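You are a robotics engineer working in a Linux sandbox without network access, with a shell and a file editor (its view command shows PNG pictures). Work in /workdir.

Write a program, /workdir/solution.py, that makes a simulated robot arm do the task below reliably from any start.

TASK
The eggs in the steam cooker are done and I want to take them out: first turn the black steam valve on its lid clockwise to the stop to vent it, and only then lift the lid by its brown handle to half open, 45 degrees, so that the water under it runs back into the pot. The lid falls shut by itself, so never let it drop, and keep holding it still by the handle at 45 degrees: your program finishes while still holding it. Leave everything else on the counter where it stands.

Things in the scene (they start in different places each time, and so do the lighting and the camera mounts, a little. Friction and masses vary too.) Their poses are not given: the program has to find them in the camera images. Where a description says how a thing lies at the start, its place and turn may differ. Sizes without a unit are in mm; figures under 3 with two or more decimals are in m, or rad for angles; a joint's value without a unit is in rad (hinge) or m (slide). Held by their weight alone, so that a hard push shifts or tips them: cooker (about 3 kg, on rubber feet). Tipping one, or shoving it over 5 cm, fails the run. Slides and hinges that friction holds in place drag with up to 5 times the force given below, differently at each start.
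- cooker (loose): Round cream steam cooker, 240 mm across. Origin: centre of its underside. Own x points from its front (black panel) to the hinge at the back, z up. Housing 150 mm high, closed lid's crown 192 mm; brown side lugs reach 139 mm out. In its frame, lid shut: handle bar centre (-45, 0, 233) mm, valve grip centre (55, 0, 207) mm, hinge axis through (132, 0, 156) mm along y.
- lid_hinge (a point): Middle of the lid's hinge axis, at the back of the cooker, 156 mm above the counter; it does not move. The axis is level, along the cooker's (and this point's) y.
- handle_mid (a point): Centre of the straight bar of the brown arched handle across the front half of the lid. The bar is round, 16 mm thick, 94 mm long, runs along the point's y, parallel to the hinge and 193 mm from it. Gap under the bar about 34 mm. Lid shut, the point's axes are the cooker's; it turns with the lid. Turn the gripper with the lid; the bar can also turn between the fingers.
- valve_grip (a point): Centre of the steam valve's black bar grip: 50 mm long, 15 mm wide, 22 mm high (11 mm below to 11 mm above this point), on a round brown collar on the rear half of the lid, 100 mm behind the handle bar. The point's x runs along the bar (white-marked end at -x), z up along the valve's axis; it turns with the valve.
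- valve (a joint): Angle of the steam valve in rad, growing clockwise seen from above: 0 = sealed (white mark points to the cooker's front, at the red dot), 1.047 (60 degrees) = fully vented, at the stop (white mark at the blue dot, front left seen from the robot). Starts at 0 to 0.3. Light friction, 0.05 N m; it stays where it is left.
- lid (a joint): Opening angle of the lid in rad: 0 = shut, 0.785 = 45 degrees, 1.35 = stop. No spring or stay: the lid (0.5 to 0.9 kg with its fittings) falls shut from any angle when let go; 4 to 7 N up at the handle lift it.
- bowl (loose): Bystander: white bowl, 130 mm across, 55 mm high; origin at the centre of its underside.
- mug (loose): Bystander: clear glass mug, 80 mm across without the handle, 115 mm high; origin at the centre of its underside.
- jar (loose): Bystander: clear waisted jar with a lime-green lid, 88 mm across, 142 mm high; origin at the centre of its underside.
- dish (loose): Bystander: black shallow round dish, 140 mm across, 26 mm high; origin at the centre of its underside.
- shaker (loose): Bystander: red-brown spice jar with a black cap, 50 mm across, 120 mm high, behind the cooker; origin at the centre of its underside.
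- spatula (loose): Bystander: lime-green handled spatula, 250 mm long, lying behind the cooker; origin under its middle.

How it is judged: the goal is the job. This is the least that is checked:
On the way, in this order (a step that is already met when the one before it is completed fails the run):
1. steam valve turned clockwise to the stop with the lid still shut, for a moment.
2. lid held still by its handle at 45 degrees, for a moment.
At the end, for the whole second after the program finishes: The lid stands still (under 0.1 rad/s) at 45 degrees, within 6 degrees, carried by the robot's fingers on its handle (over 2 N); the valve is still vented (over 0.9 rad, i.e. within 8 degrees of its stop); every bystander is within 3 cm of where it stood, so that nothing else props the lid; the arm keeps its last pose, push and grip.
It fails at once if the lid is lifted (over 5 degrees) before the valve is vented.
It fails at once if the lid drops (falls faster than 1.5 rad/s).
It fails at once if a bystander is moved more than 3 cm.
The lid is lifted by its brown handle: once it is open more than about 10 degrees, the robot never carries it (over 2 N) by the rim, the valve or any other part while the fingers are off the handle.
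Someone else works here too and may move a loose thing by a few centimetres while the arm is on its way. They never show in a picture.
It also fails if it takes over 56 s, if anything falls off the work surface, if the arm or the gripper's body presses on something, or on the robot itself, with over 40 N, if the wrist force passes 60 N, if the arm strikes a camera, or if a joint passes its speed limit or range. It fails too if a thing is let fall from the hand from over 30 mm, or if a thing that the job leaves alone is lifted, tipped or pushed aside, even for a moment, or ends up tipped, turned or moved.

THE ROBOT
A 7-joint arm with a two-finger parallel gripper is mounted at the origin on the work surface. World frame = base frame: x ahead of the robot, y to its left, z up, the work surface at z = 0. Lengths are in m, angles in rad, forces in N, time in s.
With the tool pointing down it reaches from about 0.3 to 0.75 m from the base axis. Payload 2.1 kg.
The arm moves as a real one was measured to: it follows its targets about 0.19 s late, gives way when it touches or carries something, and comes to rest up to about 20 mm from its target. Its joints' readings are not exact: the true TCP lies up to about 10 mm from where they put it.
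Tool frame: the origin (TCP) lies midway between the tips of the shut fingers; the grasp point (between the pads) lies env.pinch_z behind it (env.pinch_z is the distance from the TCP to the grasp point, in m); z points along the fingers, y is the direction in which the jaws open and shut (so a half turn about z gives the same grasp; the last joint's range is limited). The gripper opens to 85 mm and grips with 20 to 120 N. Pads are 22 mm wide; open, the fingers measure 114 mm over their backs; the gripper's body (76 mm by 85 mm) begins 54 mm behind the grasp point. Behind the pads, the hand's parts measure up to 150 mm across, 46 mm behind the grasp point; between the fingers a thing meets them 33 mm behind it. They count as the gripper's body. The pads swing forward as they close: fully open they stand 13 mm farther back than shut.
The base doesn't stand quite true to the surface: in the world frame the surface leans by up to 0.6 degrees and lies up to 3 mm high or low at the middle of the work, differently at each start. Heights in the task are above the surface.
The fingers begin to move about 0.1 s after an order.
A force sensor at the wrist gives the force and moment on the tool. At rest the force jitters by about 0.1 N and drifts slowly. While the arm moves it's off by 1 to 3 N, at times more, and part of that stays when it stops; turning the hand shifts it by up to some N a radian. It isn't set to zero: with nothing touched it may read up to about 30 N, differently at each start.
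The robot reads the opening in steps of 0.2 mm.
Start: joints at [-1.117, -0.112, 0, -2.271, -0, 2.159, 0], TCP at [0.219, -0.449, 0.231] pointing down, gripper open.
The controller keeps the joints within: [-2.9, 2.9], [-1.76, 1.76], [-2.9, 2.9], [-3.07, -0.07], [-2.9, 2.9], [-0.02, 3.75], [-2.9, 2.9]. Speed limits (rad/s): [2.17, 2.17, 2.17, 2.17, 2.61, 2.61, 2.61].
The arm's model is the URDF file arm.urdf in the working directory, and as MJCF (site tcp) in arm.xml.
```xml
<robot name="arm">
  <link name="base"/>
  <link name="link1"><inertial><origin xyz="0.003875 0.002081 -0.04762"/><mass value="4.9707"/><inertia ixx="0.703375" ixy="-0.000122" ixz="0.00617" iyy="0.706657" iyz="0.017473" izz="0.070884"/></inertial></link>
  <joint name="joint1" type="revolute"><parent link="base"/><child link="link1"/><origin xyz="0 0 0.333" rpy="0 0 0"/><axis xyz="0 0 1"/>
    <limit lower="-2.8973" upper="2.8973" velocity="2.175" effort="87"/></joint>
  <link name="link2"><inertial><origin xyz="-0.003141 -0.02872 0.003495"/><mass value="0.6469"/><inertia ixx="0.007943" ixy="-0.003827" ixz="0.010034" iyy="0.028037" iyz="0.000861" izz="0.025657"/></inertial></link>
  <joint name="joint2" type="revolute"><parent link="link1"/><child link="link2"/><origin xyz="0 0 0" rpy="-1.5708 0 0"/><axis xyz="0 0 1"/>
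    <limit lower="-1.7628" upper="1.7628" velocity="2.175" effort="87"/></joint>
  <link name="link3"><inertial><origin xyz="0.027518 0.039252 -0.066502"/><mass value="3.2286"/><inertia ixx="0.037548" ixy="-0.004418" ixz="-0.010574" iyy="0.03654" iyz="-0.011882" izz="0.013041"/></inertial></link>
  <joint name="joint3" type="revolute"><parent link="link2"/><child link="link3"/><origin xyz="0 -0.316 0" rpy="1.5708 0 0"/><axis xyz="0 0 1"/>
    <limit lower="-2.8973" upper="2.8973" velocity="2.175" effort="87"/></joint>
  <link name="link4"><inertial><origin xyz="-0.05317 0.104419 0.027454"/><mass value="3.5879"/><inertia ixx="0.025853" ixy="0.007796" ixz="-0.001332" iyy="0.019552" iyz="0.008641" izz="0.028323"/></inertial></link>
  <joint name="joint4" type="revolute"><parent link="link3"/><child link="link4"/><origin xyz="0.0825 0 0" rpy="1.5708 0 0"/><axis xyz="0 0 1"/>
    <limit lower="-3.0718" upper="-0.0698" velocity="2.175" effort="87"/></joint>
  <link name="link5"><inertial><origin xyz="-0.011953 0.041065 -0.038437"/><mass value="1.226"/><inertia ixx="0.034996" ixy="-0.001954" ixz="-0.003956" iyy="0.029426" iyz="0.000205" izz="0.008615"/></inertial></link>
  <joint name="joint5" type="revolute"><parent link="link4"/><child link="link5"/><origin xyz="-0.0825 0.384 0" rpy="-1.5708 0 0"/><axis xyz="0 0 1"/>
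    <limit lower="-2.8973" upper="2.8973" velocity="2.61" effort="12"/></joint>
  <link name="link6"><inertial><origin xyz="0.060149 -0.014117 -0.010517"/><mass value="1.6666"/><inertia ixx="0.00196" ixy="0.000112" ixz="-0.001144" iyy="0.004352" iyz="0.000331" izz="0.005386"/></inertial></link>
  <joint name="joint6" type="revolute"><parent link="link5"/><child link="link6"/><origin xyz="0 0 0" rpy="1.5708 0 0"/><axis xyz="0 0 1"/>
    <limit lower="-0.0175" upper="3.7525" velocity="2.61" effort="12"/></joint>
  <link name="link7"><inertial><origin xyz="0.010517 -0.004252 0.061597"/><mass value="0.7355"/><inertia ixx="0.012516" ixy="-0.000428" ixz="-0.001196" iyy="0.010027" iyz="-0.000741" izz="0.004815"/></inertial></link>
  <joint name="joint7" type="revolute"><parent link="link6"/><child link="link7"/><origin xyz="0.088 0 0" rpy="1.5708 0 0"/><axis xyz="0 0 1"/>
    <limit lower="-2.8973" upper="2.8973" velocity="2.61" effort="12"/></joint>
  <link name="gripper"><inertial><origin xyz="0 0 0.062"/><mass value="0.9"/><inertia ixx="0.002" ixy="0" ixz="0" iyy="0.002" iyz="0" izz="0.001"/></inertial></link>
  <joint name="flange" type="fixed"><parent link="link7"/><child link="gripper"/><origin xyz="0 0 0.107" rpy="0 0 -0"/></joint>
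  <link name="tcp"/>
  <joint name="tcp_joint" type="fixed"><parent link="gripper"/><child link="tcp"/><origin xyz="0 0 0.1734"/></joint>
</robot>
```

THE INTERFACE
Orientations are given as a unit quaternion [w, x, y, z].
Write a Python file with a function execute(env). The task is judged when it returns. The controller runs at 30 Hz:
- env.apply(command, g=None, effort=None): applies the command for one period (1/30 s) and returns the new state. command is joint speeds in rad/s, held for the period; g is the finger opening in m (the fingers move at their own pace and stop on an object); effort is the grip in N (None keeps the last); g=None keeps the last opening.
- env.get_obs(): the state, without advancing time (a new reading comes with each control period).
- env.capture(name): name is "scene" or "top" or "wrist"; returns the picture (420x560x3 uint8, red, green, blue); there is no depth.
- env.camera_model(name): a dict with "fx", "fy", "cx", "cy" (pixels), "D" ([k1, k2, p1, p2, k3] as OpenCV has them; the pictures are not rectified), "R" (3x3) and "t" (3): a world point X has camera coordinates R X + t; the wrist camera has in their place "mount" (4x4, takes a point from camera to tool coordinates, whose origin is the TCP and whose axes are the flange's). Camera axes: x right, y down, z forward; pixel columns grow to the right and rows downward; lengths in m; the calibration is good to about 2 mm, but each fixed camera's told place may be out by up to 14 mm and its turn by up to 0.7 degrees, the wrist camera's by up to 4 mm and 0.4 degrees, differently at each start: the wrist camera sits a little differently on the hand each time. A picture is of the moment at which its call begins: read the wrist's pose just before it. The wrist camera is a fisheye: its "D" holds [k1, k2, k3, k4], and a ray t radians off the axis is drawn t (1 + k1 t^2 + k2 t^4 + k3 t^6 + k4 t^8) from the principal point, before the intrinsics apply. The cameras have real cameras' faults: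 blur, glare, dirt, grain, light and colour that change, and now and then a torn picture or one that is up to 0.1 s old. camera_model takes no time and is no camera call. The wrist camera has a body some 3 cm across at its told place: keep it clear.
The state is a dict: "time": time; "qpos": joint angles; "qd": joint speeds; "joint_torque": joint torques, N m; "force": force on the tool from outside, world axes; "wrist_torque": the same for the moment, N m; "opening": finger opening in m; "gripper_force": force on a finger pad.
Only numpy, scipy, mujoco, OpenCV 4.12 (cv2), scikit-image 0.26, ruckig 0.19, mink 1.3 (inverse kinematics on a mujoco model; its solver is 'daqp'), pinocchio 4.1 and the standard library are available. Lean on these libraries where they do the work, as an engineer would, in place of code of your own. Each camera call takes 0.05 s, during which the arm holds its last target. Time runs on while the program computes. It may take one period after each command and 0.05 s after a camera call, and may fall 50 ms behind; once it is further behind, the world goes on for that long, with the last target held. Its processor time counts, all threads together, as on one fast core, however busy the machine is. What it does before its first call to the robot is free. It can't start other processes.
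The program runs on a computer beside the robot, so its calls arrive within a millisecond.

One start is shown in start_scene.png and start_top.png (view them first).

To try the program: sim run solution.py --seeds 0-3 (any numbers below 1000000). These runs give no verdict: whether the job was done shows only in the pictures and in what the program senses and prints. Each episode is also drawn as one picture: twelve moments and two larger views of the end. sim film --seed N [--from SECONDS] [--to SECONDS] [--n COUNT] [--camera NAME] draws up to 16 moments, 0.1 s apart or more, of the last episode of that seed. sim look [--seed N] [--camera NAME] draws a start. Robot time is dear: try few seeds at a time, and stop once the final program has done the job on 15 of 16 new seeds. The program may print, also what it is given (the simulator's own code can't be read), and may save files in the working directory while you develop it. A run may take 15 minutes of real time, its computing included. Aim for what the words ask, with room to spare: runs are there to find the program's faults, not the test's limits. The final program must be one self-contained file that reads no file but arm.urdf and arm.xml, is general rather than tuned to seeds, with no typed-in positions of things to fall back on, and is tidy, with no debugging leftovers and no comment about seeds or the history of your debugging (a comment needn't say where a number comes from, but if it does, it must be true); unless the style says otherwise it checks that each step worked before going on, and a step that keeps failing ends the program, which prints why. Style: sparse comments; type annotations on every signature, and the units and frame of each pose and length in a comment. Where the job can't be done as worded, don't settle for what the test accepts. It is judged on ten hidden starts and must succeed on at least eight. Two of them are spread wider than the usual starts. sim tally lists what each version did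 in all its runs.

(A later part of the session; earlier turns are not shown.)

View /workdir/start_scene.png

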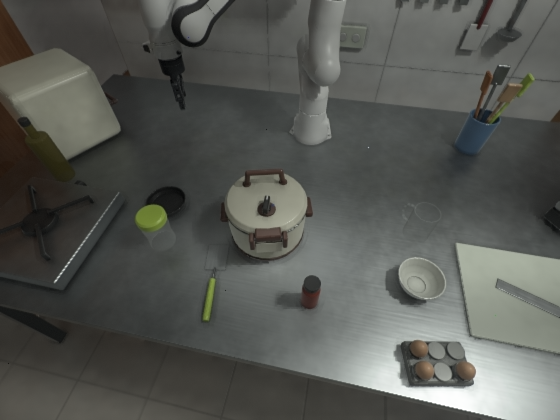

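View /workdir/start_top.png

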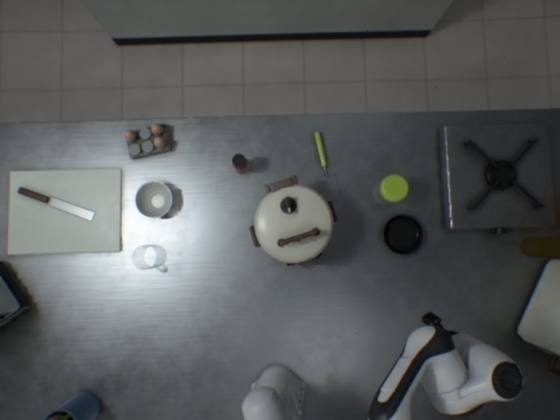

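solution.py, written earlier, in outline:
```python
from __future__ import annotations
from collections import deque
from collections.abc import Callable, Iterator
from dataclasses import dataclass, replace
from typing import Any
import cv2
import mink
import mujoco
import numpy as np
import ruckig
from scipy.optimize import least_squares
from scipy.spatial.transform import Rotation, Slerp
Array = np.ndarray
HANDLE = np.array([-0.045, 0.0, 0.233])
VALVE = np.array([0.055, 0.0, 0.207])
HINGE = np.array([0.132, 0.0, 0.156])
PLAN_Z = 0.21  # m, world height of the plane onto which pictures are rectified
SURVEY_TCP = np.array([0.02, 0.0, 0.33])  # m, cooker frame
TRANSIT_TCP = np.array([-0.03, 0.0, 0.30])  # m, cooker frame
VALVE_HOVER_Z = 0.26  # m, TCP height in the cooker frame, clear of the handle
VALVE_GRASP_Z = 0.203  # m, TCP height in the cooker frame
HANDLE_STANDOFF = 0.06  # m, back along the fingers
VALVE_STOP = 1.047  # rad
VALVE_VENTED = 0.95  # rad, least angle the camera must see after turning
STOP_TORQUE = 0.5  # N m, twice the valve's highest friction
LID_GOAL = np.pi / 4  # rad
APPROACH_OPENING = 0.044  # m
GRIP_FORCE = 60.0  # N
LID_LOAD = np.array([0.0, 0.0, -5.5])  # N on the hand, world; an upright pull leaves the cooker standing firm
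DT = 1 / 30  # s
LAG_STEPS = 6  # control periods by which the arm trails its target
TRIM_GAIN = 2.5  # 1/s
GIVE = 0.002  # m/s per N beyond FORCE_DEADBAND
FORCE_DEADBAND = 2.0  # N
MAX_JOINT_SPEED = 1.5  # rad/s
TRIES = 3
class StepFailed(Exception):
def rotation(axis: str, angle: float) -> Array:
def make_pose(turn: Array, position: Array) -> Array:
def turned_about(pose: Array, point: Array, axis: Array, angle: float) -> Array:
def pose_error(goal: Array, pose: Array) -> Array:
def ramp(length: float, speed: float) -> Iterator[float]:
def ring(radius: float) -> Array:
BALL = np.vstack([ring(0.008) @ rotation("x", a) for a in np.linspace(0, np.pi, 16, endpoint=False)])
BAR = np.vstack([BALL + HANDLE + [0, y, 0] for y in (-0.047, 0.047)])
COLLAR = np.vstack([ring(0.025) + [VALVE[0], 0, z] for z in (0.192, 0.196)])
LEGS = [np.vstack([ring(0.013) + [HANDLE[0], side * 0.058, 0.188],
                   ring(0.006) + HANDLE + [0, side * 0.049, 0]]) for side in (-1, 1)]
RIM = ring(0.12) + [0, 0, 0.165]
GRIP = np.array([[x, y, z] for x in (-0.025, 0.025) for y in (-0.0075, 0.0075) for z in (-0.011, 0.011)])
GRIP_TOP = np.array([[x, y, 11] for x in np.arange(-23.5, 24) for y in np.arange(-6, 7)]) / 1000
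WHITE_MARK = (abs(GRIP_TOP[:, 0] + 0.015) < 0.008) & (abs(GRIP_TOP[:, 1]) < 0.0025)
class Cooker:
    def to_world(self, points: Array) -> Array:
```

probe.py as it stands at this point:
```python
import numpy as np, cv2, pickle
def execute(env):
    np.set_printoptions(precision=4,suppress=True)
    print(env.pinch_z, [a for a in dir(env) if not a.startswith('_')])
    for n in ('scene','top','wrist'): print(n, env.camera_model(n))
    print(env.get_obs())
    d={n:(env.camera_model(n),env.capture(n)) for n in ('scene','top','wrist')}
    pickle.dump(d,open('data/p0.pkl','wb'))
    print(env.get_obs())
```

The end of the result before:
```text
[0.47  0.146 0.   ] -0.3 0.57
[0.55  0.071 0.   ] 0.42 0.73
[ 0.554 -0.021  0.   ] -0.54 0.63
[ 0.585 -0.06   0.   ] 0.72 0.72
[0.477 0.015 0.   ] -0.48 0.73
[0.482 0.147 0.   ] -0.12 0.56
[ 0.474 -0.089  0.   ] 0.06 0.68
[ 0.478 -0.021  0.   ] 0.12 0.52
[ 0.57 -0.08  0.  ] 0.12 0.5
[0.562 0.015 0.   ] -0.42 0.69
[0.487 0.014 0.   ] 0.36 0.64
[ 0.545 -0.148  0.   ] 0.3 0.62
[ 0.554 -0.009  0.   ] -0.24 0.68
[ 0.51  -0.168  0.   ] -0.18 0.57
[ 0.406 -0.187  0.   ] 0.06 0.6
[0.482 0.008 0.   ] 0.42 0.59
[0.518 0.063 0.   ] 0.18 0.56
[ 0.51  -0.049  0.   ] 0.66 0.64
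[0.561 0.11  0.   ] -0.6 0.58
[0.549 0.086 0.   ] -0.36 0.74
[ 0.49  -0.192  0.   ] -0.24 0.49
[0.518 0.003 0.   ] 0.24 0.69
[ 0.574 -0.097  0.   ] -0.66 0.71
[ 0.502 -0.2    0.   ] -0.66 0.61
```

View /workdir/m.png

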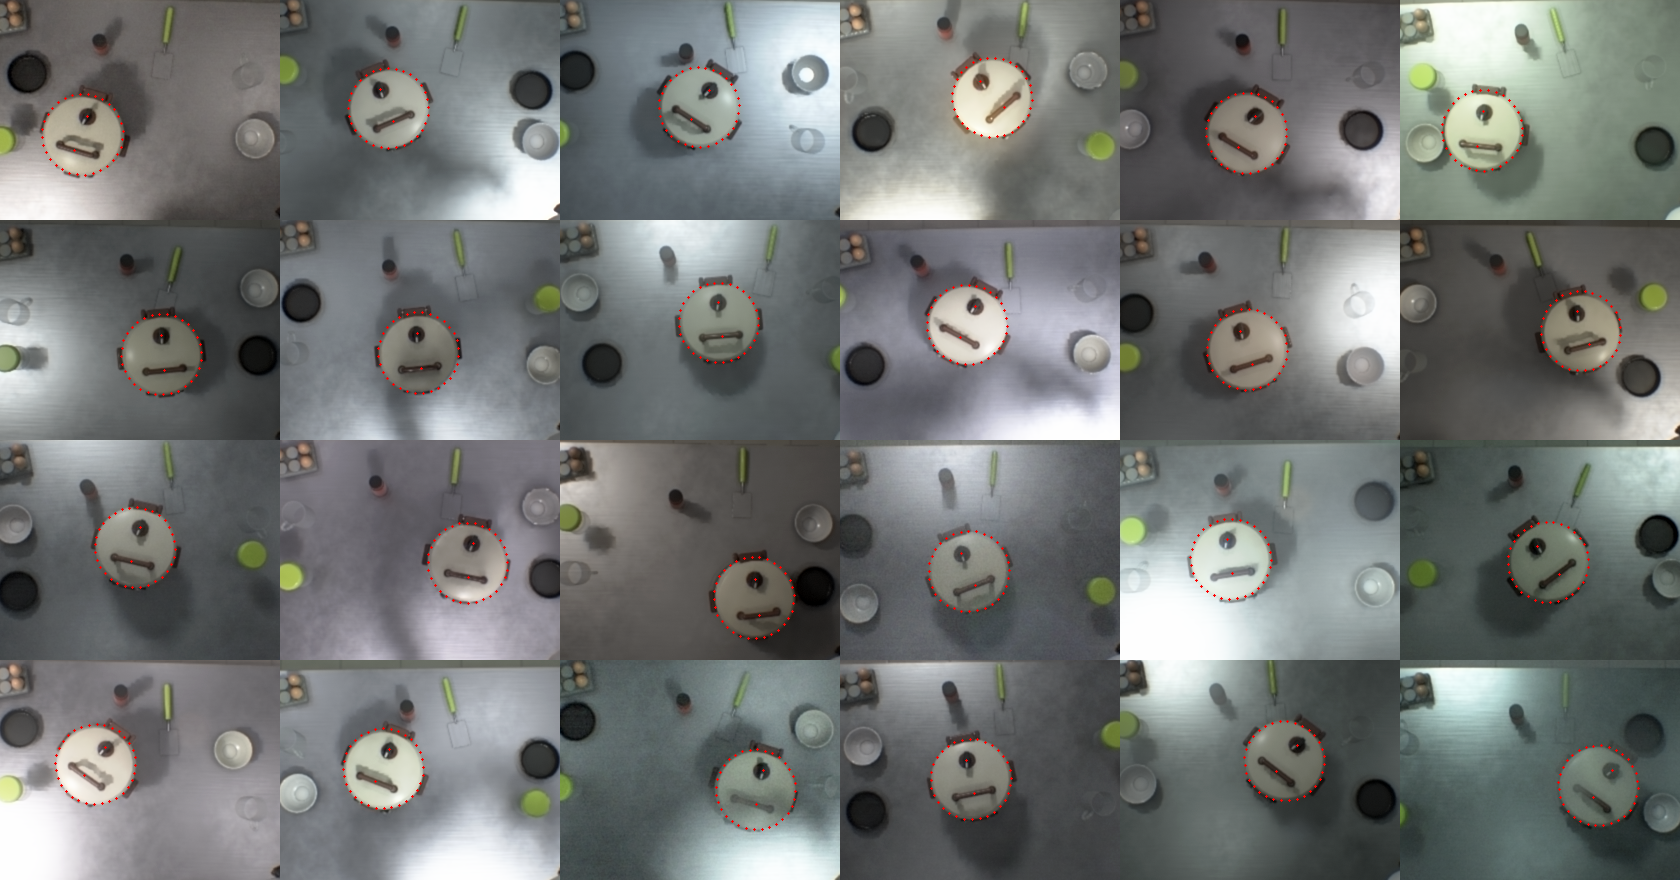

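```bash
cd /workdir; cat > top2.py <<'E'
from solution import *
import pickle
m=pickle.load(open('data/p0.pkl','rb'))['top'][0];o=[]
mt=cv2.matchTemplate;R=[]
def f(*a): r=mt(*a);R.append(r);return r
cv2.matchTemplate=f
for fn in open('looks.txt').read().split():
    R.clear();view=View(m,cv2.imread(fn)[...,::-1].copy(),None)
    r,s=match_lid(view,Cooker(view.eye*[1,1,0],0,0),.42,1.5,.004)
    A=np.max(R,0);at=cv2.minMaxLoc(A)[3];cv2.circle(A,at,15,-1,-1);o.append((round(s,2),round(float(A.max()),2)))
print(o)
E
python top2.py
cat >> devtail.py <<'E'
_fe,_rv,_mc=fit_edges,read_valve,measure_cooker
_last={}
def fit_edges(*a): r=_fe(*a);_last['share']=round(float(r[1]),2);return r
def read_valve(*a): r=_rv(*a);_last['mark']=round(float(r[1]),2);return r
def measure_cooker(*a):
    r=_mc(*a);print('     ',_last['share'],_last['mark'],'' if r else 'REJECTED',end='');return r
E
cat solution.py devtail.py > dev.py; sim run dev.py --seeds 103,114,116,123
```

```text
[(0.58, 0.42), (0.69, 0.33), (0.63, 0.36), (0.67, 0.39), (0.72, 0.48), (0.55, 0.39), (0.65, 0.39), (0.52, 0.36), (0.51, 0.4), (0.66, 0.36), (0.62, 0.4), (0.62, 0.43), (0.69, 0.38), (0.56, 0.35), (0.58, 0.41), (0.58, 0.39), (0.55, 0.39), (0.64, 0.36), (0.57, 0.38), (0.71, 0.31), (0.48, 0.4), (0.69, 0.38), (0.69, 0.37), (0.58, 0.29)]
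seed 103: ran (33.53 s, 0.05 s of it while the program computed)
  peaks (forces smoothed over 0.04 s; joint_speed as a share of its limit): {'wrist_N': 8.27, 'joint_speed': 0.47}
  printed:
          0.98 0.93       0.97 0.92   [  4.8] look [581.6 -73.9  -2.7] yaw 0.721 valve 0.21
          0.98 0.92       0.98 0.93   [  7.2] look [580.8 -73.   -2.4] yaw 0.721 valve 0.20
      [ 10.1] grasp F [-2.  -0.   2.4] Tz 0.08 op 13.6 gf 61 err [-0.  -0.4  0.6  2.7  0.8 -4.8] valve 0.20
      [ 14.4] turn_to_stop F [-1.  -0.6  0.2] Tz 0.21 op 13.6 gf 60 err [-0.2  0.7  0.5  5.7  1.6  5.3] valve 1.07
          0.95 0.91       0.96 0.91   [ 16.9] look [582.6 -74.2  -1.3] yaw 0.715 valve 1.04
    valve at its stop, seen at 59 degrees
          0.64 0.78       0.63 0.78   [ 20.8] look [580.9 -74.2  -9.1] yaw 0.736 valve 1.17
      [ 25.0] grasp F [-2.3  0.3  0.7] Tz 0.26 op 14.4 gf 58 err [-1.3  0.8  0.6  1.   0.7 -0.6] valve 1.17
    holding the lid at 45.7 degrees
      [ 32.1] lift F [-1.5 -1.5 -5.6] Tz -0.23 op 14.4 gf 59 err [ -7.3   6.1  -2.8 -13.9   9.7   9.7] valve 1.17
    data/r_72404.pkl [-1.12 -0.31 -0.17 -2.38 -0.13  1.6  -0.79] [ 0.03  0.39  0.09 -1.37  0.79  2.45  0.85]
seed 114: ran (33.19 s, 0.07 s of it while the program computed)
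  peaks (forces smoothed over 0.04 s; joint_speed as a share of its limit): {'wrist_N': 7.19, 'joint_speed': 0.3}
  printed:
          0.88 0.85       0.87 0.85   [  3.4] look [ 410.1 -215.9   -5.8] yaw 0.146 valve 0.35
          0.91 0.84       0.92 0.84   [  6.2] look [ 410.2 -215.1   -3.8] yaw 0.145 valve 0.32
      [ 10.2] grasp F [ 1.3  0.4 -0.2] Tz 0.01 op 13.6 gf 61 err [-2.  -1.2 -0.4  2.1  2.9 -5. ] valve 0.32
      [ 14.4] turn_to_stop F [-0.7 -0.3  0.4] Tz 0.22 op 13.6 gf 60 err [-1.1  0.5 -0.4  2.   3.   9.8] valve 1.07
          0.92 0.93       0.94 0.93   [ 16.8] look [ 410. -216.   -3.] yaw 0.135 valve 1.03
    valve at its stop, seen at 59 degrees
          0.69 0.87       0.71 0.87   [ 20.5] look [ 408.9 -212.6   -5.5] yaw 0.153 valve 1.13
      [ 24.7] grasp F [ 0.5 -0.5 -1.6] Tz -0.05 op 14.4 gf 58 err [-1.3  0.6  0.1  1.3  2.8 -1.2] valve 1.13
    holding the lid at 45.6 degrees
      [ 31.7] lift F [-2.3 -1.3 -6.5] Tz -0.28 op 14.4 gf 59 err [-3.4  8.  -2.1 -9.5 20.2  7.9] valve 1.13
    data/r_2034.pkl [-1.12 -0.66 -0.23 -2.77 -0.17  1.49 -0.57] [-0.32  0.16  0.08 -1.69  0.28  2.56  1.11]
seed 116: ran (33.31 s, 0.06 s of it while the program computed)
  peaks (forces smoothed over 0.04 s; joint_speed as a share of its limit): {'wrist_N': 8.68, 'joint_speed': 0.48}
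  printed:
          0.93 0.93       0.95 0.93   [  5.0] look [533.6  67.8   1.4] yaw 0.163 valve 0.30
          0.97 0.95       0.97 0.95   [  7.6] look [530.7  69.2   1.1] yaw 0.161 valve 0.30
      [ 10.5] grasp F [-0.8  0.8  1.9] Tz -0.11 op 13.6 gf 60 err [-1.2 -3.4  0.8 -1.9  4.8 -4.9] valve 0.30
      [ 14.6] turn_to_stop F [ 1.2  0.5 -0.6] Tz 0.24 op 13.6 gf 60 err [-2.1 -4.9  0.7 -2.6  8.3  5.1] valve 1.06
          0.93 0.91       0.93 0.92   [ 17.0] look [531.7  72.2   1.8] yaw 0.159 valve 1.01
    valve at its stop, seen at 58 degrees
          0.66 0.83       0.69 0.84   [ 20.6] look [530.2  81.2   3.2] yaw 0.172 valve 1.13
      [ 24.8] grasp F [ 3.9  0.1 -2.7] Tz 0.07 op 14.2 gf 59 err [-1.7 -0.4 -0.2 -1.6  1.3 -0.7] valve 1.13
    holding the lid at 46.0 degrees
      [ 31.9] lift F [-1.7 -2.4 -6.5] Tz -0.26 op 14.2 gf 59 err [-6.2  9.3  0.4 -2.9  2.2  1.4] valve 1.13
    data/r_57773.pkl [-1.12 -0.59 -0.02 -2.79 -0.    1.37 -0.  ] [ 0.17  0.45  0.11 -1.25  0.05  2.85  1.57]
seed 123: ran (34.78 s, 0.1 s of it while the program computed)
  peaks (forces smoothed over 0.04 s; joint_speed as a share of its limit): {'wrist_N': 9.09, 'joint_speed': 0.51}
  printed:
          0.96 0.91       0.96 0.91   [  4.4] look [ 515.3 -211.6    2.6] yaw -0.581 valve 0.29
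          0.97 0.93       0.99 0.92   [  6.9] look [ 513.2 -210.1    2.5] yaw -0.581 valve 0.28
      [  9.7] grasp F [-0.5  0.7  1. ] Tz -0.03 op 13.4 gf 61 err [-1.5 -0.9  0.5 -2.4  5.3  0.6] valve 0.28
      [ 13.8] turn_to_stop F [-1.6  0.6  0.9] Tz 0.23 op 13.4 gf 61 err [-0.3 -0.5  0.5 -2.6  4.6 16.5] valve 1.06
          0.95 0.91       0.95 0.91   [ 16.3] look [ 513.6 -210.4    3.1] yaw -0.584 valve 1.04
    valve at its stop, seen at 59 degrees
          0.54 0.56       0.55 0.55   [ 21.5] look [ 516.3 -200.5    6. ] yaw -0.567 valve 1.23
      [ 25.6] grasp F [ 4.2 -1.2 -3.6] Tz 0.11 op 14.0 gf 59 err [-0.4 -1.   0.3  2.2 -0.4 -2. ] valve 1.23
    holding the lid at 45.6 degrees
      [ 33.3] lift F [-1.9 -1.4 -5.6] Tz -0.07 op 14.0 gf 59 err [  3.5  11.4   3.5  29.4 -14.3  16.3] valve 1.23
    data/r_55982.pkl [-1.12 -0.53 -0.02 -2.75 -0.22  1.38 -1.4 ] [-0.37  0.48  0.17 -1.2   0.02  2.86  1.24]
seed 103 drawn, picture: /workdir/pics/film_11_103.png
seed 114 drawn, picture: /workdir/pics/film_11_114.png
seed 116 drawn, picture: /workdir/pics/film_11_116.png
seed 123 drawn, picture: /workdir/pics/film_11_123.png
4 run
```

```bash
cd /workdir; cat > obl.py <<'E'
from solution import *
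import pickle,glob
o=[]
for f in ['55982','72404','57773','2034','87448','22114']:
    d=pickle.load(open(f'data/r_{f}.pkl','rb'));s=d['shots'][-6];v=View(d['cams']['wrist'],s[2],s[3])
    c=measure_cooker(v,Cooker(**s[4]));c0=Cooker(**[e for e in d['ev'] if e[0]=='look'][2][3])
    c2=replace(c,valve=1.047)
    for r in (.005,.003): c2,sh=fit_edges(v,c2,r)
    print(f,c,fit_edges(v,c,.003)[1],c2.position.round(4),sh)
    a=np.arange(-.09,.09,.00033);ctr=v.plan(c.to_world(np.array([.01,0,.21])));P=np.stack(np.meshgrid(a,a),-1)+ctr
    im=cv2.cvtColor(v.brightness(P).astype(np.uint8),cv2.COLOR_GRAY2BGR)
    for q in v.plan(c2.to_world(outline(v,c2)[0])): cv2.circle(im,tuple(((q-ctr+.09)/.00033).round().astype(int).tolist()),1,(0,0,255),-1)
    o.append(im)
cv2.imwrite('m.png',np.vstack([np.hstack(o[:3]),np.hstack(o[3:])]))
E
python obl.py
cat > top2.py <<'E'
from solution import *
import pickle
m=pickle.load(open('data/p0.pkl','rb'))['top'][0]
mt=cv2.matchTemplate;R=[]
for sg in (0,8,5,3):
  o=[]
  hp=(lambda x:x-cv2.GaussianBlur(x,(0,0),sg)) if sg else (lambda x:x)
  def f(a,b,c): r=mt(hp(a),hp(b),c);R.append(r);return r
  cv2.matchTemplate=f
  for fn in open('looks.txt').read().split():
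    R.clear();view=View(m,cv2.imread(fn)[...,::-1].copy(),None)
    r,s=match_lid(view,Cooker(view.eye*[1,1,0],0,0),.42,1.5,.004)
    A=np.max(R,0);at=cv2.minMaxLoc(A)[3];cv2.circle(A,at,15,-1,-1);o.append((s,A.max(),*cv2.minMaxLoc(A)[3]))
  o=np.array(o);print(sg,o[:,0].min(),o[:,1].max(),np.sort(o[:,0]/o[:,1])[:5].round(2))
  if not sg: print(((o[:,2:]-105)*.004+[.48,0]).round(2).tolist())
E
python top2.py
```

View /workdir/m.png

```text
55982 Cooker(position=array([ 0.5161423 , -0.20054142,  0.00617966]), yaw=np.float64(-0.5666014411822217), valve=np.float64(1.2200000000000013)) 0.49514563106796117 [ 0.5176 -0.2003  0.0044] 0.75
72404 Cooker(position=array([ 0.58080388, -0.0741321 , -0.00904802]), yaw=np.float64(0.7366441670921143), valve=np.float64(1.1600000000000013)) 0.63 [ 0.5812 -0.0742 -0.0095] 0.7340425531914894
57773 Cooker(position=array([0.53015029, 0.08126078, 0.00333056]), yaw=np.float64(0.17220194372461614), valve=np.float64(1.1300000000000012)) 0.6730769230769231 [0.5305 0.081  0.0025] 0.7142857142857143
2034 Cooker(position=array([ 0.40895847, -0.21272256, -0.00558903]), yaw=np.float64(0.1537869921514135), valve=np.float64(1.1300000000000012)) 0.7096774193548387 [ 0.4092 -0.2131 -0.0063] 0.7555555555555555
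87448 Cooker(position=array([ 0.58928681, -0.00289486,  0.00071205]), yaw=np.float64(-0.5189003311062582), valve=np.float64(1.2000000000000013)) 0.5446428571428571 [ 5.904e-01 -3.100e-03 -4.000e-04] 0.5803571428571429
22114 Cooker(position=array([5.18365796e-01, 9.58618133e-02, 3.30116063e-04]), yaw=np.float64(0.030148605651966698), valve=np.float64(1.1200000000000012)) 0.6764705882352942 [ 0.519   0.0952 -0.0008] 0.8095238095238095
0 0.47971418499946594 0.4804239571094513 [1.19 1.3  1.38 1.39 1.39]
[[0.58, -0.36], [0.76, 0.01], [0.58, -0.26], [0.77, 0.14], [0.74, -0.02], [0.76, -0.02], [0.13, -0.34], [0.76, -0.15], [0.18, -0.39], [0.56, -0.27], [0.74, 0.08], [0.74, 0.16], [0.16, -0.41], [0.78, -0.33], [0.15, -0.35], [0.16, -0.35], [0.46, -0.35], [0.14, -0.38], [0.14, -0.33], [0.54, 0.32], [0.76, -0.3], [0.15, -0.4], [0.17, -0.37], [0.55, -0.09]]
8 0.5984718203544617 0.5113773345947266 [1.18 1.39 1.46 1.47 1.51]
5 0.5481246709823608 0.44756779074668884 [1.22 1.39 1.47 1.49 1.54]
3 0.4014888405799866 0.39234089851379395 [1.2  1.28 1.37 1.42 1.43]
```

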